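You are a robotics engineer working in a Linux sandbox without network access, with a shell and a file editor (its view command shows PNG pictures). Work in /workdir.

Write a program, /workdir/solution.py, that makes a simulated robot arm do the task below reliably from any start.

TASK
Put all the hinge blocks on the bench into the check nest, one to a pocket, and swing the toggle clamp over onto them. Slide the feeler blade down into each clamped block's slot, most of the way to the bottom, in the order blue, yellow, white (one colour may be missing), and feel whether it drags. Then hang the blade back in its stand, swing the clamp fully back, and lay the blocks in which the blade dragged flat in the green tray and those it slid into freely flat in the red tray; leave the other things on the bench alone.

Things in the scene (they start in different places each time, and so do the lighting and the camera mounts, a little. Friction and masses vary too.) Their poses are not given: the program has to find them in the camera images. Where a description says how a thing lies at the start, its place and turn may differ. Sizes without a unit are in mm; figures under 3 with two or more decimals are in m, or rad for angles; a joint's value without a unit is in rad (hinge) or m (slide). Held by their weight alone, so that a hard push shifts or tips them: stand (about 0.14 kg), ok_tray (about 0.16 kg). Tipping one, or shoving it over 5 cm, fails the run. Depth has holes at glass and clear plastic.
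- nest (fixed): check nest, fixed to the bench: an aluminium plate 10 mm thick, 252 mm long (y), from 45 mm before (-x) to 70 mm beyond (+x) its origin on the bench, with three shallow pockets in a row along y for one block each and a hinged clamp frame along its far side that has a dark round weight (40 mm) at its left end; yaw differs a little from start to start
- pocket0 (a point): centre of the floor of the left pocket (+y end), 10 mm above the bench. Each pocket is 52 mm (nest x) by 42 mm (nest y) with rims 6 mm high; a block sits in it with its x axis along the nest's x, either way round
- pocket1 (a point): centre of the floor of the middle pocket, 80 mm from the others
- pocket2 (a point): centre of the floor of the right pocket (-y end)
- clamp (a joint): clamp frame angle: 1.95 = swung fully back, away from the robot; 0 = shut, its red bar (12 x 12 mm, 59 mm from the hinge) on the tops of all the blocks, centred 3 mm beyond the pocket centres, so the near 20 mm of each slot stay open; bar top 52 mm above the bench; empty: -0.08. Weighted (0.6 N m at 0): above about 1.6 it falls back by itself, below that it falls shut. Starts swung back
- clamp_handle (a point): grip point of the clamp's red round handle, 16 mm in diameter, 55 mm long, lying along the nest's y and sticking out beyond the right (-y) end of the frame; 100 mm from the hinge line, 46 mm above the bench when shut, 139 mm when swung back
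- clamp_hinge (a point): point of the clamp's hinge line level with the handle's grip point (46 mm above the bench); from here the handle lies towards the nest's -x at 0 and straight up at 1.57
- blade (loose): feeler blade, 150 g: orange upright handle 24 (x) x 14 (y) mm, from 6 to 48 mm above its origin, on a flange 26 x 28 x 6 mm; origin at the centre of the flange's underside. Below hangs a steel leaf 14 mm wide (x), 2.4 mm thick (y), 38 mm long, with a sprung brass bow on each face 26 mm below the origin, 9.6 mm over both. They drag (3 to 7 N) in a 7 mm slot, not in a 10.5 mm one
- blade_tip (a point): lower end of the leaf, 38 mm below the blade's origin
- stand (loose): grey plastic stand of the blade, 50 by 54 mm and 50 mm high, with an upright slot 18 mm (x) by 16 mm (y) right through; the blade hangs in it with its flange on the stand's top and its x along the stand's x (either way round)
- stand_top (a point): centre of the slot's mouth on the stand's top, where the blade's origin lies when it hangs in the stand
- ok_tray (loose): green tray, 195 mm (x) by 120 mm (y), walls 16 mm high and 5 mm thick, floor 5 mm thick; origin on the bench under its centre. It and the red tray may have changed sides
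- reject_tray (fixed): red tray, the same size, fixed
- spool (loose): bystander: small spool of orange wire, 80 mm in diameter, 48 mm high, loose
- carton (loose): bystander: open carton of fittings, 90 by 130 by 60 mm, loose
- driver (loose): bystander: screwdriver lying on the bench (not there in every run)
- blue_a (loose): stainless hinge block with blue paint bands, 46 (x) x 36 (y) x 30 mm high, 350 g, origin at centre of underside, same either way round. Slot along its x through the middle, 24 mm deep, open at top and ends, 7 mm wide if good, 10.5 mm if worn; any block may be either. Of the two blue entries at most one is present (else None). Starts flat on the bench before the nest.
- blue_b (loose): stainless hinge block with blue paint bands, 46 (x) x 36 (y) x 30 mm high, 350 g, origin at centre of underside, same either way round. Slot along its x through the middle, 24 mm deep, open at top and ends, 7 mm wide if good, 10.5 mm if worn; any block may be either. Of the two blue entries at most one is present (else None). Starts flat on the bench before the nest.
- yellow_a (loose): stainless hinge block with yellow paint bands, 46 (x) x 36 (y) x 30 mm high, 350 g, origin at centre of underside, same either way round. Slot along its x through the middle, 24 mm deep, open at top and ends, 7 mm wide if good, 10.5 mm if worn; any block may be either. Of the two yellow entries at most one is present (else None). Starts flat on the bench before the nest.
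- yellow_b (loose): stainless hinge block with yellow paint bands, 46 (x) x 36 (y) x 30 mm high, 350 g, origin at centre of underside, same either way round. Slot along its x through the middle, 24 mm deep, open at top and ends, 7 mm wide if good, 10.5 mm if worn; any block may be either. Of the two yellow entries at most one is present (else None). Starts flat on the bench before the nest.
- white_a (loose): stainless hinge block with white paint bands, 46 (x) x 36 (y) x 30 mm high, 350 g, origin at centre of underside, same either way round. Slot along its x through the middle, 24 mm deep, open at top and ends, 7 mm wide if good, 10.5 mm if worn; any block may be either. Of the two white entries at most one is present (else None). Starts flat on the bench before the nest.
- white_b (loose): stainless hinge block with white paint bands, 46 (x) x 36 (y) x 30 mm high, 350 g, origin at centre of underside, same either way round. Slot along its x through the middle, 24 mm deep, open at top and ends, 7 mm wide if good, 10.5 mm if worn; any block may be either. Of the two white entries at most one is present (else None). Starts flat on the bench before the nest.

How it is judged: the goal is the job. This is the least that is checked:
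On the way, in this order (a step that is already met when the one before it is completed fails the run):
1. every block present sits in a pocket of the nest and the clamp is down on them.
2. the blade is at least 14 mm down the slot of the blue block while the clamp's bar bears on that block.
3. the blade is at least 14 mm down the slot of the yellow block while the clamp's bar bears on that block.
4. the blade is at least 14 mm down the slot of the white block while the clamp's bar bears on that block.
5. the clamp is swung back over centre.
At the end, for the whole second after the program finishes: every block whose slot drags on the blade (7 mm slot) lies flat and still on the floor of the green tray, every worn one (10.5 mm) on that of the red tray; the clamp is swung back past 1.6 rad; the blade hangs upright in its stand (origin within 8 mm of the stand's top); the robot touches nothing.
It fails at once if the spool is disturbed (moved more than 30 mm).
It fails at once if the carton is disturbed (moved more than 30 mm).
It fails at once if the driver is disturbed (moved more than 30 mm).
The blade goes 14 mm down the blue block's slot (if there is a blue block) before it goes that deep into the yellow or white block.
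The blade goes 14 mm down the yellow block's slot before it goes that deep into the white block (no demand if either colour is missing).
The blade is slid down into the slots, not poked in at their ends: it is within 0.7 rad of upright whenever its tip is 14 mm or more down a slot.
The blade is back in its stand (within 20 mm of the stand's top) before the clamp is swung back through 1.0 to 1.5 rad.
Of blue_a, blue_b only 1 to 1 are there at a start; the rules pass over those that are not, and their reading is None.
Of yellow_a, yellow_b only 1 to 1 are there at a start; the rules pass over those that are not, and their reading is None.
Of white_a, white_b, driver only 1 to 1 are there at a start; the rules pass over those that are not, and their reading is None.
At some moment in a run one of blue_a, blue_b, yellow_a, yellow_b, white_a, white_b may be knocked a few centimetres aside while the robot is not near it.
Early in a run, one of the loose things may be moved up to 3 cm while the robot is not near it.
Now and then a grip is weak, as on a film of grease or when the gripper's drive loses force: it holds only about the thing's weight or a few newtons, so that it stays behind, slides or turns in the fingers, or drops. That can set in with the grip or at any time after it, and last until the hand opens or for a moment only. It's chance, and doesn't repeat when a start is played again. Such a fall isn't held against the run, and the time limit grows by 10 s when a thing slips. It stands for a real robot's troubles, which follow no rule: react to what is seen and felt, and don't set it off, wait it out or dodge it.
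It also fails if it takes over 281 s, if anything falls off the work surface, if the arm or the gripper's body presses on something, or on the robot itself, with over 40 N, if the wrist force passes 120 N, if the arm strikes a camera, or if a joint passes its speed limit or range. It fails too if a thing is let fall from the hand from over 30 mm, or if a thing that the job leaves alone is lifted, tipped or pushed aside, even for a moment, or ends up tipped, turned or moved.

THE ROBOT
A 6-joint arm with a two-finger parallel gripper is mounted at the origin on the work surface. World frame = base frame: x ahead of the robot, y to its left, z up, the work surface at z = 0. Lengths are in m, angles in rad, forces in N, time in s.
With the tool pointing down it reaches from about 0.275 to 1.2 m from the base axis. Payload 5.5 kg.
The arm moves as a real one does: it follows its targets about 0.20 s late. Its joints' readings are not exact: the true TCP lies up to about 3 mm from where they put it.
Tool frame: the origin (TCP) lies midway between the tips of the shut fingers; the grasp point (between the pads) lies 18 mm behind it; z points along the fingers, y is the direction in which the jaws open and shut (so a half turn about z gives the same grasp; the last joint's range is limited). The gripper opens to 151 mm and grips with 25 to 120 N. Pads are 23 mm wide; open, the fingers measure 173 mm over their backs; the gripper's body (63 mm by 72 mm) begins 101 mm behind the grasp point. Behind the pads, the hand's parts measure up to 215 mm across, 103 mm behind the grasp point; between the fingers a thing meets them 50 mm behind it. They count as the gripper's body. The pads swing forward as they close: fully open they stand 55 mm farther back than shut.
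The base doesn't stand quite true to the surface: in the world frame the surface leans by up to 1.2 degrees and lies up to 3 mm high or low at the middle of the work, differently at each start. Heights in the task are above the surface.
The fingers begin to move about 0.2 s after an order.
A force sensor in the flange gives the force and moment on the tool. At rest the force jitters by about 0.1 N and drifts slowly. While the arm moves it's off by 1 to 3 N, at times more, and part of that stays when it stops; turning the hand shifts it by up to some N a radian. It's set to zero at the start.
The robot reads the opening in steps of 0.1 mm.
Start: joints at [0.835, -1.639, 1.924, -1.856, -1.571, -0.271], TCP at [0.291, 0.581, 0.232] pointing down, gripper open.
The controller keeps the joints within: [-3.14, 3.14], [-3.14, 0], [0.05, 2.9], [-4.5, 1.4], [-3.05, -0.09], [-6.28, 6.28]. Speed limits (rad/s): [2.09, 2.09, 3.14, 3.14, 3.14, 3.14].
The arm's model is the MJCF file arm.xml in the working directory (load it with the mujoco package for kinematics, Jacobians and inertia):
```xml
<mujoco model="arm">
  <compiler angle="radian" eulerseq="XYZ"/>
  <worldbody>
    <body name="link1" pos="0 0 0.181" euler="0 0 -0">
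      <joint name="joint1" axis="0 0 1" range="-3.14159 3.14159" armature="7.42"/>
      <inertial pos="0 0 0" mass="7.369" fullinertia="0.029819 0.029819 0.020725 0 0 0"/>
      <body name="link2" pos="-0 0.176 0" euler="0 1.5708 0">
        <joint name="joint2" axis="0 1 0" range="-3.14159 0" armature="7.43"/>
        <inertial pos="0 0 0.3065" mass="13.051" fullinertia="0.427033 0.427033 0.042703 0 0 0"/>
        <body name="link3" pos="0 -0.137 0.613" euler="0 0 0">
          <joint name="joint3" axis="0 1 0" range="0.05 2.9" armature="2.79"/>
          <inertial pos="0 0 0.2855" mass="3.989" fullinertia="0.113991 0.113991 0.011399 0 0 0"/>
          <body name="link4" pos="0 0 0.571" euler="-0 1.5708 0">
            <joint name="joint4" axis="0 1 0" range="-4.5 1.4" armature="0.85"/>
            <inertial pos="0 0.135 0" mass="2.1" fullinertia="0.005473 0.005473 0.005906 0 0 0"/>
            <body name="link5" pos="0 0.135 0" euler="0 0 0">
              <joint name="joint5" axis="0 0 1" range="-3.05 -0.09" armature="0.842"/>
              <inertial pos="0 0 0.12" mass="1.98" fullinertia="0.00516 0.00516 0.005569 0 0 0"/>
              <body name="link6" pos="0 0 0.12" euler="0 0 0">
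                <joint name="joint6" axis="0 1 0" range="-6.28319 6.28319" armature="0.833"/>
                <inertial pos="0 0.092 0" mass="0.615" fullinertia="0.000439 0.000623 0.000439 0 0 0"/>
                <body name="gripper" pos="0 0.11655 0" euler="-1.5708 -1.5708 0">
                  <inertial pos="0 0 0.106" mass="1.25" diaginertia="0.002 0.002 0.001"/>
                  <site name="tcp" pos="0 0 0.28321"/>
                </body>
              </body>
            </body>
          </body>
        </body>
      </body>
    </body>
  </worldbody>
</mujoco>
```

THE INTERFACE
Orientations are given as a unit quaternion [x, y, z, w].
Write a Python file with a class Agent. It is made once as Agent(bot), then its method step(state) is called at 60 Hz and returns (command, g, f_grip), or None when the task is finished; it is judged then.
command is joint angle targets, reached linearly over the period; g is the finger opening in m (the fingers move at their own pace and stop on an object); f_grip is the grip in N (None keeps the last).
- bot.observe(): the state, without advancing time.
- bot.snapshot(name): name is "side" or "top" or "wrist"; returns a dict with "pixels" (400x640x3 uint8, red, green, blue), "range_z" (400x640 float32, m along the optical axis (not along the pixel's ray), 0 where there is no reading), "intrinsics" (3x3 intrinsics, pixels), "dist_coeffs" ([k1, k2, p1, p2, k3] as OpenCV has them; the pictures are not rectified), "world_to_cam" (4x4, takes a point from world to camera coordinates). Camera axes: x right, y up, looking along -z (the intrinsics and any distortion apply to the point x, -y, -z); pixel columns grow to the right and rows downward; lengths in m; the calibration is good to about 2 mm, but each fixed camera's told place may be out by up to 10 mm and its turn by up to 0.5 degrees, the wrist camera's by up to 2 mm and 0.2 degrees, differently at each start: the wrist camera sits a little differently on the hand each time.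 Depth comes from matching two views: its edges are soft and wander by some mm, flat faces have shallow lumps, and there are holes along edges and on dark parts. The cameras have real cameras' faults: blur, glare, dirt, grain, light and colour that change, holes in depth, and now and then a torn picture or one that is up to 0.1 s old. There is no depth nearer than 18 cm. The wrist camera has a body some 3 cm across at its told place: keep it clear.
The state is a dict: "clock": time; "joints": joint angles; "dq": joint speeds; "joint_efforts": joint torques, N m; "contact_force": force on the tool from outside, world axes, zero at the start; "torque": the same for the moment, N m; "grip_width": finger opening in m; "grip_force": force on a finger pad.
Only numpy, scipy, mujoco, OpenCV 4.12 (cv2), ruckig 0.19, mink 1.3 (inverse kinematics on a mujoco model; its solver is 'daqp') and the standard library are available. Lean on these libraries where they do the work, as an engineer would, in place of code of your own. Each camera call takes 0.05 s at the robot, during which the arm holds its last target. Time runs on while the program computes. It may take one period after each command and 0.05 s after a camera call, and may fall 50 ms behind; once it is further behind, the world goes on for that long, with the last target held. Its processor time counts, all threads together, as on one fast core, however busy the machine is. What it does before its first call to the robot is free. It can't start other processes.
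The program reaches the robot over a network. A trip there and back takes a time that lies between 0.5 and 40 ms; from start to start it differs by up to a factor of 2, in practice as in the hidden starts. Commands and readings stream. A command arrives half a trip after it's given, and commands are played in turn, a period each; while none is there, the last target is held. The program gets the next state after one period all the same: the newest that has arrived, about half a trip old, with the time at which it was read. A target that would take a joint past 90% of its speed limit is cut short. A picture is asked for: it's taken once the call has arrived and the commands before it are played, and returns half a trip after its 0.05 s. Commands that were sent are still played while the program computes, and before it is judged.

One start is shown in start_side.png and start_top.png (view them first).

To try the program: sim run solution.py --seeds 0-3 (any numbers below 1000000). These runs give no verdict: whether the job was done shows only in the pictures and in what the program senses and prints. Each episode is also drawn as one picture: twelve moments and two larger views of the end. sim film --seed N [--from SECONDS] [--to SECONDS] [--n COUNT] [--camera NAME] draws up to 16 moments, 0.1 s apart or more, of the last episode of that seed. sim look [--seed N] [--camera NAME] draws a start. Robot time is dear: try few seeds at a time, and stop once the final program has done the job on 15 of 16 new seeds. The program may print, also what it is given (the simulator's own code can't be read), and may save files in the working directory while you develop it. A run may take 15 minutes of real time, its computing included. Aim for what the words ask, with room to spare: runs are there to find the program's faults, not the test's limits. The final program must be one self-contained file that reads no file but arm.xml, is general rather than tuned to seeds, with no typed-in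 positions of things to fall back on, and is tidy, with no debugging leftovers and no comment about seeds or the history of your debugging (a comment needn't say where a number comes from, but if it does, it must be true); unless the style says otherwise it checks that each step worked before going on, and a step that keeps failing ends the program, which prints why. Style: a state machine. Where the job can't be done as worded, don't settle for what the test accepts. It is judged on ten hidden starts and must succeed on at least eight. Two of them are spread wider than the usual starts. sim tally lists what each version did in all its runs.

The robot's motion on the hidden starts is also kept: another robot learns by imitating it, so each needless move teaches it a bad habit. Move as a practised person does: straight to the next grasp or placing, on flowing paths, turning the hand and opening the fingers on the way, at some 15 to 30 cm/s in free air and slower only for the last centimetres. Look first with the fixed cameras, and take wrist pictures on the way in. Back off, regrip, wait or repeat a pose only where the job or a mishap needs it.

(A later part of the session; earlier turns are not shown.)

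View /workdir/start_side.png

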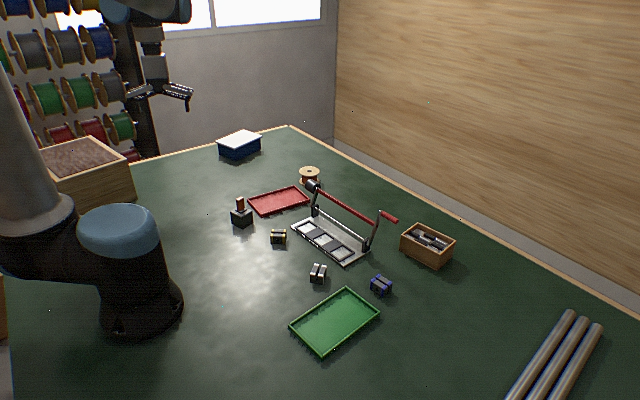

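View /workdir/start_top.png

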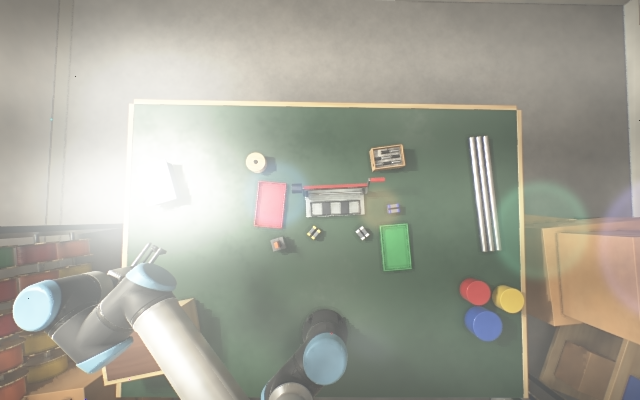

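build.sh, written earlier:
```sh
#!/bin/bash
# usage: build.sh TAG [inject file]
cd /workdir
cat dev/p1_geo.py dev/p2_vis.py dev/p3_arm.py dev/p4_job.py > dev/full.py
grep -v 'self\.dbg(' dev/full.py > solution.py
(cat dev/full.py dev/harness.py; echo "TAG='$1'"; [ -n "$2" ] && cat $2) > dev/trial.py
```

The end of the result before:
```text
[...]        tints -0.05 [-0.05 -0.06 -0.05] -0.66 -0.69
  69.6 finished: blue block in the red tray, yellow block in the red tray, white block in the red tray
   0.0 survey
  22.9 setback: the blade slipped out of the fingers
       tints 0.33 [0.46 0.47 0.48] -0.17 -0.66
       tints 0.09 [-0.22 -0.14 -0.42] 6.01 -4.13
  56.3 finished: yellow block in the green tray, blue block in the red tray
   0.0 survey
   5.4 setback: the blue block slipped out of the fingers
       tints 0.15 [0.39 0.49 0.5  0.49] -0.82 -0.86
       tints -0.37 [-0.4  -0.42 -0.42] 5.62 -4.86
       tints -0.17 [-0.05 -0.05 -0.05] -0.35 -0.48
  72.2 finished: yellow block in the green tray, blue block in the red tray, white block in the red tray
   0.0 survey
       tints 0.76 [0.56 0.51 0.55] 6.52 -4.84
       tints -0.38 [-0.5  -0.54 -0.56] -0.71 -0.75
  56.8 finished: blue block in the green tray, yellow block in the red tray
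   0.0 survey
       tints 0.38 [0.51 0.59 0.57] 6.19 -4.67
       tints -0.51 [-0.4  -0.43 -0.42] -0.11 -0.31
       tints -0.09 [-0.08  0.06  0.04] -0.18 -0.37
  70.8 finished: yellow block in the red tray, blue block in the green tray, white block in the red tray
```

```bash
cd /workdir; wc -l solution.py; sed -n 1,760p solution.py
```

```bash
cd /workdir; cat dev/build.sh; cat dev/inj2.py; cat dev/inj1.py; sim tally
```

```text
1813 solution.py
"""Hinge block check: load the nest, clamp, gauge the slots by feel, sort into the trays.

The program has four layers: box models of the things, vision that fits those models to
depth pictures, an arm that flows through overlapping legs, and the job's state machine.
All poses are in the bench frame: the base frame, levelled so that the bench is z = 0.
"""
import functools
import itertools
from collections import Counter, deque
from dataclasses import dataclass, field

import cv2
import mink
import mujoco
import numpy as np
import ruckig
from scipy import ndimage
from scipy.optimize import linear_sum_assignment
from scipy.spatial.transform import Rotation

cv2.setNumThreads(1)

DT = 1 / 60
MM = 1e-3
X, Y, Z, RX, RY, RZ = range(6)
FLAT = (X, Y, RZ)
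FREE = (X, Y, Z, RX, RY, RZ)


# --------------------------------------------------------------------------- geometry

def pose(x=0.0, y=0.0, z=0.0, yaw=0.0):
    c, s = np.cos(yaw), np.sin(yaw)
    return np.array([[c, -s, 0, x], [s, c, 0, y], [0, 0, 1, z], [0, 0, 0, 1.0]])


def turn(rotvec):
    T = np.eye(4)
    T[:3, :3] = Rotation.from_rotvec(rotvec).as_matrix()
    return T


def inv(T):
    return np.linalg.inv(T)


def apply(T, points):
    return np.asarray(points) @ T[:3, :3].T + T[:3, 3]


def yaw_of(T):
    return np.arctan2(T[1, 0], T[0, 0])


def lean_of(T):
    """Angle between a pose's z axis and the vertical."""
    return np.arccos(np.clip(T[2, 2], -1, 1))


def wrap(angle, period=2 * np.pi):
    return (angle + period / 2) % period - period / 2


def distance(A, B):
    """Horizontal distance between two poses."""
    return np.linalg.norm(A[:2, 3] - B[:2, 3])


def swing(a, b):
    """Rotation vector of the shortest turn that takes direction a to direction b."""
    axis = np.cross(a, b)
    sine = np.linalg.norm(axis)
    return axis * np.arctan2(sine, np.dot(a, b)) / max(sine, 1e-9)


FLIPS = np.eye(4), pose(yaw=np.pi)
QUARTER_TURN = pose(yaw=np.pi / 2)
DOWN = turn([np.pi, 0, 0])
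UP = np.array([0, 0, 1.0])


class Shape:
    """A union of boxes, each given as (x0, x1, y0, y1, z0, z1) in mm."""

    def __init__(self, *boxes):
        self.boxes = boxes
        limits = np.array(boxes, float).reshape(-1, 3, 2) * MM
        self.low, self.high = limits[..., 0], limits[..., 1]
        bounds = np.stack([self.low.min(0), self.high.max(0)], 1)
        self.centre = bounds.mean(1)
        self.size = bounds[:, 1] - bounds[:, 0]
        self.corners = np.array(list(itertools.product(*bounds)))
        self.samples = np.vstack([
            list(itertools.product(*(np.linspace(a, b, 2 + int((b - a) / 0.012)) for a, b in box)))
            for box in limits])

    def gap(self, T, points):
        """Distance of each point from the shape at pose T; negative inside."""
        local = apply(inv(T), points)[:, None]
        excess = np.maximum(self.low - local, local - self.high)
        return (np.linalg.norm(np.maximum(excess, 0), axis=2) + np.minimum(excess.max(2), 0)).min(1)

    def cast(self, T, eye, rays, depth):
        """Depth along the rays (3 x n) once the shape at pose T is put before `depth`."""
        back = inv(T)
        eye = apply(back, eye)
        slope = 1 / (np.einsum('ij,jn->in', back[:3, :3].astype(np.float32), rays) + 1e-9)
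        for low, high in zip(np.float32(self.low - eye), np.float32(self.high - eye)):
            a, b = low[:, None] * slope, high[:, None] * slope
            near, far = np.minimum(a, b).max(0), np.maximum(a, b).min(0)
            depth = np.where((near <= far) & (near < depth) & (near > 0), near, depth)
        return depth


# ------------------------------------------------------------------------- the things

BLOCK = Shape((-23, 23, -18, -4.4, 0, 30), (-23, 23, 4.4, 18, 0, 30), (-23, 23, -18, 18, 0, 6))
BLADE = Shape((-12, 12, -7, 7, 6, 48), (-13, 13, -14, 14, 0, 6), (-7, 7, -1.2, 1.2, -38, 0))
BLOCK_BODY = Shape((-23, 23, -18, 18, 0, 30))
BLADE_HANDLE, BLADE_FLANGE = Shape(BLADE.boxes[0]), Shape(BLADE.boxes[1])
STAND = Shape((-25, -9, -27, 27, 0, 50), (9, 25, -27, 27, 0, 50),
              (-9, 9, -27, -8, 0, 50), (-9, 9, 8, 27, 0, 50))
STAND_WITH_BLADE = Shape((-25, 25, -27, 27, 0, 50), (-13, 13, -14, 14, 50, 56), (-12, 12, -7, 7, 56, 98))
TRAY = Shape((-97.5, 97.5, -60, 60, 0, 5), (-97.5, 97.5, -60, -55, 0, 16), (-97.5, 97.5, 55, 60, 0, 16),
             (-97.5, -92.5, -60, 60, 0, 16), (92.5, 97.5, -60, 60, 0, 16))
# The nest's frame has its origin on the bench under the middle pocket.
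NEST = Shape((-33, 82, -126, 126, 0, 10), (-32, -26, -108, 108, 10, 16), (26, 32, -108, 108, 10, 16),
             (-26, 26, -108, -101, 10, 16), (-26, 26, -59, -21, 10, 16),
             (-26, 26, 21, 59, 10, 16), (-26, 26, 101, 108, 10, 16))
HINGE = Shape((58, 66, -126, 126, 42, 50), (52, 74, -126, -112, 10, 55), (52, 74, 112, 126, 10, 55))
# The clamp's frame has its origin on the hinge line and is square with the nest when shut.
HANDLE = Shape(*((-100 - x, -100 + x, -190, -135, -z, z) for x, z in ((7.8, 3), (6, 6), (3, 7.8))))
CLAMP_FRAME = Shape((-65, -53, -134, 134, -6, 6), (-106, 6, -135, -127, -6, 6), (-65, 6, 127, 135, -6, 6),
                    (-79, -39, 135, 174, -20, 20))
CLAMP = Shape(*CLAMP_FRAME.boxes, *HANDLE.boxes)

POCKETS = [pose(0, y, 10 * MM) for y in (80 * MM, 0, -80 * MM)]
HINGE_LINE = pose(62 * MM, 0, 46 * MM)
HANDLE_POINT = pose(-100 * MM, -163 * MM, 0)
HANDLE_RADIUS = 8 * MM
CLAMP_BACK = 1.95
STAND_TOP = pose(z=50 * MM)
BLOCK_HEIGHT = 30 * MM
TRAY_FLOOR = 5 * MM
LEAF = 38 * MM


def clamp_pose(nest, angle):
    return nest @ HINGE_LINE @ turn([0, angle, 0])


def nest_bodies(nest, angle):
    return [(NEST, nest), (HINGE, nest), (CLAMP, clamp_pose(nest, angle))]


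def setback(opening):
    """How far the finger tips stand behind the TCP: they swing on 80 mm links."""
    return 0.08 - np.sqrt(0.08 ** 2 - (min(opening, 0.151) / 2) ** 2)


def hand_boxes(opening):
    """Fingers and their links in the tool frame, in mm."""
    half, tip = opening / 2 / MM, -setback(opening) / MM
    return [box for side in (-1, 1) for box in (
        (-12, 12, *sorted((side * half, side * (half + 11))), tip - 35, tip),
        (-20, 20, *sorted((side * half, side * (half + 32))), -125, tip - 32))]


# ----------------------------------------------------------------------------- vision

DEPTH_BLUR = 1.1
REACH = ((0.15, 0.95), (-0.7, 0.7))


def pixel_rays(shot):
    """Ray of every pixel in the camera frame, scaled to unit depth."""
    rows, cols = shot['range_z'].shape
    step = 4
    grid = np.stack(np.meshgrid(np.arange(cols // step), np.arange(rows // step)), -1) * step + (step - 1) / 2
    flat = cv2.undistortPoints(grid.reshape(-1, 1, 2), np.array(shot['intrinsics']), np.array(shot['dist_coeffs']))
    flat = cv2.resize(flat.reshape(grid.shape), (cols, rows))
    return np.dstack([flat[..., 0], -flat[..., 1], -np.ones((rows, cols))]).astype(np.float32)


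def fit_plane(points, plane, bands):
    """Refit z = a x + b y + c to the points that lie within ever narrower bands about it."""
    design = np.c_[points[:, :2], np.ones(len(points))]
    for band in bands:
        near = np.abs(points[:, 2] - design @ plane) < band
        if near.sum() < 20:
            break
        plane = np.linalg.lstsq(design[near], points[near, 2], rcond=None)[0]
    return plane


class View:
    """One picture as points in the bench frame, levelled on the bench that it shows."""

    def __init__(self, shot, rays, camera):
        self.rgb, self.depth, self.rays = shot['pixels'], shot['range_z'], rays
        self.lens = np.array(shot['intrinsics']), np.array(shot['dist_coeffs'])
        self.valid = self.depth > 0
        local = cv2.multiply(rays, cv2.merge([self.depth] * 3))
        sparse = apply(camera, local[::7, ::7][self.valid[::7, ::7]])
        (x0, x1), (y0, y1) = REACH
        sparse = sparse[(sparse[:, 0] > x0) & (sparse[:, 0] < x1) & (sparse[:, 1] > y0) & (sparse[:, 1] < y1)]
        self.plane = fit_plane(sparse, np.zeros(3), (0.03, 0.012, 0.006, 0.004, 0.003, 0.003))
        level = np.eye(4)
        level[2, [0, 1, 3]] = -self.plane
        self.camera = level @ camera
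        self.points = cv2.transform(local, self.camera[:3])
        self.tool = None

    def hide_hand(self, tool, opening):
        """Drop the pixels that show the fingers or are smeared by their edges."""
        self.tool = tool
        local = cv2.transform(self.points, inv(tool)[:3])
        hand = cv2.morphologyEx(np.uint8(~self.valid), cv2.MORPH_OPEN, np.ones((7, 7), np.uint8))
        for box in hand_boxes(opening):
            low, high = (np.reshape(box, (3, 2)).T + [[-1.5], [1.5]]) * MM
            hand |= cv2.inRange(local, tuple(low), tuple(high))
        self.valid &= cv2.dilate(hand, np.ones((7, 7), np.uint8)) == 0

    def shift(self, change):
        self.camera = change @ self.camera
        self.points = cv2.transform(self.points, change[:3])

    def project(self, points):
        local = apply(inv(self.camera), points) * [1, -1, -1]
        local[:, 2] = np.maximum(local[:, 2], 0.05)
        return cv2.projectPoints(local, np.zeros(3), np.zeros(3), *self.lens)[0][:, 0]

    def window(self, points, stride=1):
        """Rows and columns of the part of the picture that holds the points."""
        pixels, size = self.project(points), self.depth.shape[::-1]
        low = np.clip(pixels.min(0), 0, np.subtract(size, 8)).astype(int)
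        high = np.clip(pixels.max(0), low + 8, size).astype(int)
        return slice(low[1], high[1], stride), slice(low[0], high[0], stride)

    def around(self, centre, radius, top=0.12):
        """Points and colours within a square about `centre`, up to height `top`."""
        box = itertools.product(*[(c - radius, c + radius) for c in centre[:2]], (0, top))
        window = self.window(np.array(list(box)))
        points = self.points[window]
        keep = (self.valid[window] & (points[..., 2] < top) & (np.abs(points[..., 0] - centre[0]) < radius)
                & (np.abs(points[..., 1] - centre[1]) < radius))
        return points[keep], self.rgb[window][keep]

    def share_seen(self, shape, T):
        """Share of a thing that lies in the picture with nothing in front of it."""
        points = apply(T, shape.samples)
        cols, rows = np.round(self.project(points)).astype(int).T
        inside = (cols >= 0) & (cols < self.depth.shape[1]) & (rows >= 0) & (rows < self.depth.shape[0])
        pixels = rows[inside], cols[inside]
        return np.sum(self.valid[pixels] & (self.points[pixels][:, 2] < points[:, 2].max() + 0.01)) / len(points)


class Patch:
    """The part of a view about one thing, in which poses of its model are tried."""

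    def __init__(self, view, shape, T, scenery=(), margin=0.010, stride=1):
        self.shape, self.stride = shape, stride
        corners = shape.corners + np.sign(shape.corners - shape.centre) * margin
        window = view.window(apply(T, corners), stride)
        self.depth, self.valid = view.depth[window], view.valid[window]
        self.eye, self.focal = view.camera[:3, 3], view.lens[0][0, 0]
        self.rays = np.einsum('ij,nj->in', np.float32(view.camera[:3, :3]), view.rays[window].reshape(-1, 3),
                              order='C')
        self.backdrop = np.float32(-self.eye[2]) / np.minimum(self.rays[2], -0.05)
        for other, at in scenery:
            rows, cols = view.window(apply(at, other.corners))
            if all(a.start < b.stop and b.start < a.stop for a, b in zip((rows, cols), window)):
                self.backdrop = other.cast(at, self.eye, self.rays, self.backdrop)

    def render(self, T):
        """The depth to be expected; T = None gives the scene without the thing."""
        depth = self.backdrop if T is None else self.shape.cast(T, self.eye, self.rays, self.backdrop)
        return cv2.GaussianBlur(depth.reshape(self.depth.shape), (0, 0), DEPTH_BLUR / self.stride)

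    def error(self, T, blur=0.0):
        error = np.clip(self.render(T) - self.depth, -0.04, 0.04) * self.valid
        return (cv2.GaussianBlur(error, (0, 0), blur / self.stride) if blur else error).ravel()

    def cost(self, T):
        return np.minimum(np.abs(self.error(T)), 0.008).sum()

    def quality(self, T):
        """Share of the depth error under the thing that it explains: near 1 if it is there."""
        present, absent = self.error(T), self.error(None)
        under = np.abs(present - absent) > 0.004
        unexplained, total = (np.minimum(np.abs(e[under]), 0.012).sum() for e in (present, absent))
        return 1 - unexplained / total if under.sum() > 20 and total > 0 else 0.0

    def fit(self, T, freedoms=FLAT, blurs=(3, 3, 1.5, 1, 0)):
        """Robust Gauss-Newton steps along the thing's own axes, one for each blur (in pixels).

        A step without blur trusts each pixel as it deserves: faces to a millimetre, edges to a pixel.
        """
        centre = pose(*self.shape.centre)
        pixel = self.stride * np.linalg.norm(self.eye - T[:3, 3]) / self.focal
        arm = np.linalg.norm(self.shape.size) / 3
        units = np.diag([pixel] * 3 + [pixel / arm] * 3)[list(freedoms)]

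        def moved(twist):
            return T @ centre @ pose(*twist[:3]) @ turn(twist[3:]) @ inv(centre)

        for blur in blurs:
            error = self.error(T, blur)
            jacobian = np.array([self.error(moved(unit), blur) - error for unit in units])
            if blur:
                weight = 1 / (1 + (error / (0.003 + 0.002 * blur)) ** 2)
            else:
                slope = cv2.morphologyEx(self.render(T), cv2.MORPH_GRADIENT, np.ones((3, 3))).ravel() / 2 / self.stride
                weight = 1e-5 / (0.0015 ** 2 + slope ** 2 + error ** 2 / 2)
            normal = np.einsum('in,jn->ij', jacobian * weight, jacobian) + 1e-5 * np.eye(len(units))
            step = -np.linalg.solve(normal, np.einsum('in,n->i', jacobian, weight * error))
            T = moved(np.clip(step * (1.3 if blur else 1), -2 * blur - 1.5, 2 * blur + 1.5) @ units)
        return T


class Grid:
    """A plan view of some points, in which outlines are looked for."""

    def __init__(self, points, bounds, cell):
        self.cell, self.corner = cell, np.array(bounds)[:, 0]
        self.size = tuple(np.ceil(np.ptp(bounds, axis=1) / cell).astype(int))
        index = np.floor((points[:, :2] - self.corner) / cell).astype(int)
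        self.inside = np.all((index >= 0) & (index < self.size), axis=1)
        self.cells = np.ravel_multi_index(index[self.inside].T, self.size)
        self.count = np.bincount(self.cells, minlength=np.prod(self.size))
        self.height = self.mean(points[:, 2])
        self.known = self.count.reshape(self.size) > 0

    def mean(self, values):
        total = np.bincount(self.cells, values[self.inside], len(self.count))
        return np.float32(total / np.maximum(self.count, 1)).reshape(self.size)

    def erase(self, bodies, margin):
        self.known &= ~self.covered(bodies, margin)

    def covered(self, bodies, margin):
< truncated lines 343-440 >
...) + 1e-6
                rise = grid.height - cv2.blur(grid.height * low, (61, 61)) / weight
                tint = sign * (hue - np.median(hue[low]))
                evidence.append(low * (np.clip(rise / 0.003 - 0.7, -1, 1) + np.clip(tint / 0.04 - 1, -1, 1)) / 2)
            T, score = self.match(TRAY, evidence, half_circle(20))
            if score > 0.05:
                found[name] = T
        return found

    @property
    def tall(self):
        """Cells of whatever stands taller than the blocks and has not been erased."""
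        return ndimage.binary_opening(self.grids[0].known & (self.grids[0].height > 0.041), np.ones((3, 3)))

    def tall_points(self):
        grid, cells = self.grids[0], np.argwhere(self.tall)[::3]
        return np.c_[(cells + 0.5) * grid.cell + grid.corner, grid.height[tuple(cells.T)]]

    def blocks(self):
        """Places where something the size of a block stands."""
        found, beside_tall = [], ndimage.binary_dilation(self.tall, iterations=3)
        for _ in range(8):
            evidence = np.where(self.grids[0].known, *(grid.between(0.016, 0.05) for grid in self.grids))
            evidence[beside_tall] = 0
            T, score = self.grids[0].match(BLOCK, evidence, half_circle(4))
            if score < 0.4:
                break
            if all(distance(T, other) > 0.036 for other in found):
                found.append(T)
            self.erase([(BLOCK_BODY, T)], 0.006)
        return found

    def block_details(self, T, scenery):
        """The pose of a block, turned to suit its slot, and the tint of its bands."""
        top, side = (Patch(view, BLOCK, T, scenery, margin=0.03) for view in self.views)
        T = top.fit(T, (X, Y), (2, 2, 1))
        T = min((top.fit(T @ pose(yaw=yaw), (X, Y), (1,)) for yaw in half_circle(12)),
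                key=lambda guess: np.sum(top.error(guess) ** 2))
        return T, block_tint(self.views[1], side.fit(T, (X, Y), (3, 2, 2, 1))) or 0.0


def flat_block(view, near, radius, scenery):
    """The block that stands level, slot up, within `radius` of a place, or None."""
    grid = local_grid(view, near[:3, 3], radius + 0.04, 0.0025)
    grid.erase([body for body in scenery if body[0] not in (NEST, TRAY)], 0.002)
    T, score = grid.match(BLOCK, grid.between(0.021, 0.046), half_circle(12), radius)
    if score < 0.05:
        return None
    points = view.around(T[:3, 3], 0.016, 0.046)[0]
    points = points[points[:, 2] > 0.024]
    if len(points) < 30:
        return None
    T[2, 3] = min((0, TRAY_FLOOR, POCKETS[0][2, 3]), key=lambda z: abs(z + BLOCK_HEIGHT - np.median(points[:, 2])))
    patch = Patch(view, BLOCK, T, scenery)
    T = patch.fit(min((T, T @ QUARTER_TURN), key=patch.cost))
    return T if patch.quality(T) > 0.66 and is_level(view, T) and is_slot_up(patch, T) else None


def is_slot_up(patch, T):
    return patch.cost(T) < patch.cost(T @ pose(z=BLOCK_HEIGHT) @ DOWN)


def is_level(view, T):
    """Whether a block's top lies where it should for the pose T."""
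    local = apply(inv(T), view.around(T[:3, 3], 0.03, T[2, 3] + 0.041)[0]) - [0, 0, BLOCK_HEIGHT]
    local = local[(np.abs(local[:, 0]) < 0.02) & (np.abs(np.abs(local[:, 1]) - 0.0115) < 0.0035)]
    if len(local) < 40:
        return False
    plane = fit_plane(local, np.zeros(3), (0.008, 0.004, 0.002))
    return np.hypot(*plane[:2]) < 0.07 and abs(plane[2]) < 0.003


def block_tint(view, T):
    """Blueness of a block's paint bands against its bare steel: above 0 blue, below 0 yellow."""
    points, colours = view.around(T[:3, 3], 0.05, T[2, 3] + 0.05)
    x, y, z = np.abs(apply(inv(T), points) / MM - [0, 0, 20]).T
    red, green, blue = np.float32(colours).T
    tint = (blue - (red + green) / 2) / (colours.max(1) + 10.0)
    body = (y > 7) & (y < 20) & (z < 13)
    bands, steel = tint[body & (x > 16) & (x < 22)], tint[body & (x < 10)]
    if min(len(bands), len(steel)) < 20:
        return None
    return max(np.percentile(bands, (25, 75)) - np.median(steel), key=abs)


def loose_clusters(view, near, radius, lowest, scenery):
    """Groups of points near a place that no known thing accounts for, nearest first."""
    spread = cv2.morphologyEx(view.depth, cv2.MORPH_GRADIENT, np.ones((3, 3)))
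    points = view.points[view.valid & (spread < 0.008) & (view.points[..., 2] > lowest)]
    points = points[np.linalg.norm(points[:, :2] - near[:2, 3], axis=1) < radius + 0.08]
    for shape, T in scenery:
        points = points[shape.gap(T, points) > 0.0035]
    if len(points) < 60:
        return []
    cells = ((points[:, :2] - points[:, :2].min(0)) / 0.004).astype(int)
    count = np.zeros(cells.max(0) + 1)
    np.add.at(count, tuple(cells.T), 1)
    labels = ndimage.label(ndimage.binary_dilation(count >= 4, np.ones((3, 3))), np.ones((3, 3)))[0][tuple(cells.T)]
    clusters = [points[labels == k] for k in range(1, labels.max() + 1) if np.sum(labels == k) >= 60]
    reach = [np.linalg.norm(cluster[:, :2].mean(0) - near[:2, 3]) for cluster in clusters]
    return [clusters[k] for k in np.argsort(reach) if reach[k] < radius]


def main_face(points, eye):
    """Frame of the largest flat face among the points: z out of it, x along one of its edges."""
    picks = points[np.random.default_rng(0).integers(len(points), size=(120, 3))]
    normals = np.cross(picks[:, 1] - picks[:, 0], picks[:, 2] - picks[:, 0])
    normals /= np.linalg.norm(normals, axis=1, keepdims=True) + 1e-12
    close = np.abs(points @ normals.T - np.sum(picks[:, 0] * normals, 1)) < 0.0015
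    face = points[close[:, np.argmax(close.sum(0) * normals.any(1))]]
    centre = face.mean(0)
    normal = np.linalg.svd(face - centre, full_matrices=False)[2][2]
    T = pose(*centre) @ turn(swing(UP, normal * np.sign(normal @ (eye - centre))))
    middle, _, degrees = cv2.minAreaRect(np.float32(apply(inv(T), face)[:, :2] / MM))
    return T @ pose(*np.multiply(middle, MM), 0, np.radians(degrees))


def any_pose(view, shape, core, near, radius, scenery):
    """Pose of a thing that may lie any way up, or None. Its box `core` bears its largest faces."""
    # The turns of a cube; both things are the same after a half turn about z, so one of each pair is kept.
    turns = [turn(r) for r in Rotation.create_group('O').as_rotvec()]
    turns = [R for R in turns if R[0, :3].sum() > 0]
    lowest = 0.019 if shape is BLOCK else 0.006
    clusters = [cluster for cluster in loose_clusters(view, near, radius, lowest, scenery)
                if np.ptp(cluster, axis=0).max() < np.linalg.norm(shape.size) + 0.01]
    for cluster in clusters[:3]:
        face = main_face(cluster, view.camera[:3, 3])
        guesses = [face @ pose(z=-np.abs(R[:3, 2]) @ core.size / 2) @ inv(R) @ pose(*-core.centre) for R in turns]
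        patch = Patch(view, shape, face @ pose(*-shape.centre), scenery, margin=0.025, stride=2)
        guesses = sorted((patch.fit(T, (X, Y, Z), (4, 3)) for T in guesses), key=patch.cost)[:4]
        guesses = [patch.fit(T, FREE, (3, 3, 2, 2, 1)) for T in guesses]
        patch = Patch(view, shape, guesses[0], scenery, margin=0.015)
        T = min((patch.fit(T, FREE, (1.5, 0, 0)) for T in guesses), key=patch.cost)
        stands_free = np.mean(patch.error(T) > 0.008) < 0.12
        if patch.quality(T) > 0.55 and stands_free and np.mean(shape.gap(T, cluster) < 0.004) > 0.7:
            return T
    return None


# -------------------------------------------------------------------------------- arm

CRUISE, ACCELERATION, JERK = 0.28, 1.0, 7.0
TURN_RADIUS = 0.15      # a turn of 1 rad takes as long as a move of this length
LAG = 0.2
FLANGE_TO_TCP = 0.283
WRIST_TO_TCP = 0.40


def to_coordinates(T):
    """A tool pose as [x, y, z, yaw, tilt about x, tilt about y]; all tilts zero is pointing down."""
    tilt = swing(-UP, T[:3, 2])
    return np.array([*T[:3, 3], yaw_of(turn(-tilt) @ T), *tilt[:2]])


def from_coordinates(c):
    return pose(*c[:3]) @ turn([c[4], c[5], 0]) @ pose(yaw=c[3]) @ DOWN


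class Leg:
    """A jerk-limited move; `offset` gives the change of coordinates for progress from 0 to 1."""

    def __init__(self, offset, length, speed):
        request = ruckig.InputParameter(1)
        request.target_position = [length]
        request.max_velocity, request.max_acceleration, request.max_jerk = [speed], [ACCELERATION], [JERK]
        self.trajectory = ruckig.Trajectory(1)
        ruckig.Ruckig(1).calculate(request, self.trajectory)
        self.offset, self.length, self.time = offset, length, 0.0

    @classmethod
    def straight(cls, change, speed=CRUISE):
        length = max(np.linalg.norm(change[:3]), TURN_RADIUS * np.linalg.norm(change[3:] * [1, 2, 2]), 1e-6)
        return cls(lambda progress: progress * change, length, speed)

    @property
    def remaining(self):
        return self.trajectory.duration - self.time

    @property
    def progress(self):
        return self.trajectory.at_time(min(self.time, self.trajectory.duration))[0][0] / self.length


class Arm:
    """Adds up overlapping legs into one flowing path, and keeps track of what the arm feels."""

    def __init__(self):
        model = mujoco.MjModel.from_xml_path('arm.xml')
        self.commanded, self.measured = mink.Configuration(model), mink.Configuration(model)
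        self.task = mink.FrameTask('tcp', 'site', position_cost=1.0, orientation_cost=0.3)
        speeds = {f'joint{k + 1}': 0.85 * limit for k, limit in enumerate((2.09, 2.09, 3.14, 3.14, 3.14, 3.14))}
        self.limits = [mink.ConfigurationLimit(model), mink.VelocityLimit(model, speeds)]
        self.bench = np.eye(4)
        self.base, self.legs, self.pace = None, [], 1.0
        self.wrenches = deque(maxlen=12)
        self.opening, self.grip = 0.151, 40.0

    def sense(self, state):
        self.state, self.width = state, state['grip_width']
        self.measured.update(state['joints'])
        self.tool = inv(self.bench) @ self.measured.get_transform_frame_to_world('tcp', 'site').as_matrix()
        self.actual = to_coordinates(self.tool)
        self.wrenches.append(np.r_[state['contact_force'], state['torque']])
        if self.base is None:
            self.commanded.update(state['joints'])
            self.base = self.actual.copy()

    def wrench(self, samples):
        return np.mean(list(self.wrenches)[-samples:], axis=0)

    @property
    def now(self):
        return self.base + sum(leg.offset(leg.progress) for leg in self.legs)

    @property
    def goal(self):
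        return self.base + sum(leg.offset(1.0) for leg in self.legs)

    @property
    def remaining(self):
        return max((leg.remaining for leg in self.legs), default=0.0)

    def add(self, leg):
        self.legs.append(leg)
        return leg

    def head_for(self, T, speed=CRUISE, keep_height=False):
        change = to_coordinates(T) - self.goal
        if keep_height:
            change[Z] = 0
        return self.add(Leg.straight(change, speed))

    def head_for_height(self, z, speed=CRUISE):
        return self.add(Leg.straight(np.eye(6)[Z] * (z - self.goal[Z]), speed))

    def give_way(self, direction, speed):
        self.base[:3] += direction * np.clip(speed, -0.01, 0.01) * DT

    def halt(self):
        self.base, self.legs, self.pace = self.now, [], 1.0

    def relevel(self, plane):
        """Tilt and lift the bench frame onto a measured plane without a jump in the path."""
        change = pose(z=plane[2]) @ turn([plane[1], -plane[0], 0])
        now = self.now
        self.base = self.base + to_coordinates(inv(change) @ from_coordinates(now)) - now
        self.bench = self.bench @ change

    def command(self):
        for leg in self.legs:
            leg.time += DT * self.pace
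        self.base = self.base + sum(leg.offset(1.0) for leg in self.legs if leg.remaining <= 0)
        self.legs = [leg for leg in self.legs if leg.remaining > 0]
        self.task.set_target(mink.SE3.from_matrix(self.bench @ from_coordinates(self.now)))
        velocity = mink.solve_ik(self.commanded, [self.task], DT, 'daqp', 1e-8, limits=self.limits)
        self.commanded.integrate_inplace(velocity, DT)
        return self.commanded.q.copy(), self.opening, self.grip


def upright_clearance(obstacles, start, end, hang):
    """Lowest TCP height at which the upright hand passes from start to end, with a load hanging below it."""
    along = end[:2] - start[:2]
    relative = obstacles[:, :2] - start[:2]
    share = np.clip(relative @ along / max(along @ along, 1e-9), 0, 1)
    aside = np.linalg.norm(relative - share[:, None] * along, axis=1)
    tips = obstacles[aside < 0.046, 2].max(initial=0.0) + hang
    links = obstacles[aside < 0.075, 2].max(initial=0.0) - 0.03
    return max(tips, links) + 0.012


@functools.cache
def hand_shape(closed, opened):
    """The hand as it closes, with its body, the camera and the wrist drawn generously."""
    body, wrist = (-42, 42, -50, 50, -283, -115), (-65, 65, -65, 65, -470, -283)
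    camera = (0, 130, -50, 10, -275, -192)
    return Shape(*hand_boxes(opened), *hand_boxes(closed + 0.001), body, wrist, camera)


def is_tilted(tool):
    return lean_of(tool @ DOWN) > 0.15


def hand_gap(tool, closed, opened, obstacles):
    """Least distance from the bench and the obstacles to a hand that comes down and closes here."""
    tips = [(x, y * (opened / 2 + 0.011), -setback(closed)) for x in (-0.012, 0.012) for y in (-1, 1)]
    above_bench = apply(tool, tips)[:, 2].min() - 0.001
    if above_bench < 0.002:
        return above_bench
    hand = hand_shape(closed, opened)
    local = apply(inv(tool), obstacles)
    if is_tilted(tool):
        local = np.vstack([local - drop * tool[2, :3] for drop in np.arange(0, 0.13, 0.03)])
    near = local[np.all((local > hand.corners[0] - 0.02) & (local < hand.corners[-1] + 0.02), axis=1)]
    return min(above_bench, hand.gap(np.eye(4), near).min(initial=0.02))


def base_room(tool):
    """How much nearer to the robot's base the wrist could come; negative if it is too near."""
    wrist = tool[:2, 3] - WRIST_TO_TCP * tool[:2, 2]
    return np.linalg.norm(wrist) - 0.28 - 0.1 * np.linalg.norm(tool[:2, 2])


def awkwardness(tool, yaw):
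    """Cost of bringing the hand from a yaw to this pose, and on to its usual yaw."""
    own_yaw = to_coordinates(tool)[3]
    return abs(own_yaw - yaw) + 0.8 * abs(own_yaw) + 300 * max(0.0, -base_room(tool))


def hand_across(jaws, along, pitch_limit):
    """Tool orientation with its jaws on one axis, pointing as nearly `along` as the limit allows."""
    plumb = np.cross(jaws, np.cross(-UP, jaws))
    plumb /= np.linalg.norm(plumb)
    pitch = np.clip(np.arctan2(np.cross(plumb, along) @ jaws, plumb @ along), -pitch_limit, pitch_limit)
    fingers = turn(pitch * jaws)[:3, :3] @ plumb
    T = np.eye(4)
    T[:3, :3] = np.c_[np.cross(jaws, fingers), jaws, fingers]
    return T


# -------------------------------------------------------------------------------- job

COLOURS = {'blue': 0.4, 'yellow': -0.35, 'white': -0.04}      # in gauging order, with their tints
```

```text
#!/bin/bash
# usage: build.sh TAG [inject file]
cd /workdir
cat dev/p1_geo.py dev/p2_vis.py dev/p3_arm.py dev/p4_job.py > dev/full.py
grep -v 'self\.dbg(' dev/full.py > solution.py
(cat dev/full.py dev/harness.py; echo "TAG='$1'"; [ -n "$2" ] && cat $2) > dev/trial.py
exec(open('/workdir/dev/inj1.py').read())
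SALT=2
def PLAN(g): return [('seat',int(g.integers(1,3)),g.uniform(.5,2.),.25),('gauge',int(g.integers(1,3)),g.uniform(.4,1.4),.5),('lay_in_tray',1,g.uniform(.5,1.2),.25),('lay_in_tray',3,g.uniform(1,2.4),.25)]
def inject(s,st,r):
    m=s.mem; t=st['clock']
    if 'plan' not in m:
        if len(s.bot.shots)<2: return r
        g=np.random.default_rng(int(abs(s.bot.shots[1]['world_to_cam'][0][3])*1e6)+SALT)
        m['plan']=PLAN(g); m['seen']=Counter(); m['title']=''; m['until']=0; print(m['plan'])
    w=s.title.split(' ')[0]
    if s.title!=m['title']: m['title']=s.title; m['seen'][w]+=1; m['t0']=t
    for p in list(m['plan']):
        if w==p[0] and m['seen'][w]==p[1]:
            if 'clamp' in w and s.arm.width>0.018: m['t0']=t
            if t-m['t0']>p[2] and (s.held or 'clamp' in w):
                m['plan'].remove(p); m['until']=t+p[3]; m['w']=s.arm.width; s.lines.append('%6.1f INJECT %s z=%.0f'%(t,p,s.arm.actual[2]*1e3))
    if t<m['until']: return r[0],m['w']+0.004,r[2]
    return r
SALT=0
def PLAN(g): return [('seat',int(g.integers(1,3)),g.uniform(.5,1.3),.3),('shut_clamp',1,g.uniform(.2,1.5),.3),('gauge',int(g.integers(1,3)),g.uniform(.4,2.5),.3),('lay_in_tray',1,g.uniform(.5,2),.3)]
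versions 1-1: 2 runs
version 2, dev/cap1.py: 5 runs, on seeds 0-4; peak wrist force 3 N, highest fall 0 mm, largest shift of a thing to be left alone 0 mm
version 3, dev/thr.py: 1 runs, on seeds 0; peak wrist force 0 N, highest fall 0 mm, largest shift of a thing to be left alone 0 mm
version 4, dev/trial.py: 1 runs, on seeds 1; peak wrist force 70 N, highest fall 0 mm, largest shift of a thing to be left alone 0 mm
version 5, dev/trial.py: 2 runs, on seeds 1-2; peak wrist force 121 N, highest fall 0 mm, largest shift of a thing to be left alone 0 mm
version 6, dev/trial.py: 2 runs, on seeds 1-2; peak wrist force 27 N, highest fall 0 mm, largest shift of a thing to be left alone 0 mm
version 7, dev/trial.py: 4 runs, on seeds 0-1,3-4; peak wrist force 60 N, highest fall 0 mm, largest shift of a thing to be left alone 0 mm
version 8, dev/trial.py: 4 runs, on seeds 0,5-7; peak wrist force 80 N, highest fall 90 mm, largest shift of a thing to be left alone 0 mm
version 9, dev/trial.py: 4 runs, on seeds 6,8-10; peak wrist force 124 N, highest fall 70 mm, largest shift of a thing to be left alone 0 mm
version 10, dev/trial.py: 4 runs, on seeds 8,10-12; peak wrist force 126 N, highest fall 72 mm, largest shift of a thing to be left alone 0 mm
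version 11, dev/trial.py: 4 runs, on seeds 10-13; peak wrist force 67 N, highest fall 74 mm, largest shift of a thing to be left alone 0 mm
version 12, dev/trial.py: 4 runs, on seeds 11,14-16; peak wrist force 39 N, highest fall 89 mm, largest shift of a thing to be left alone 0 mm
version 13, dev/trial.py: 8 runs, on seeds 20-27; peak wrist force 56 N, highest fall 0 mm, largest shift of a thing to be left alone 0 mm
The program as it stands hasn't run.
```

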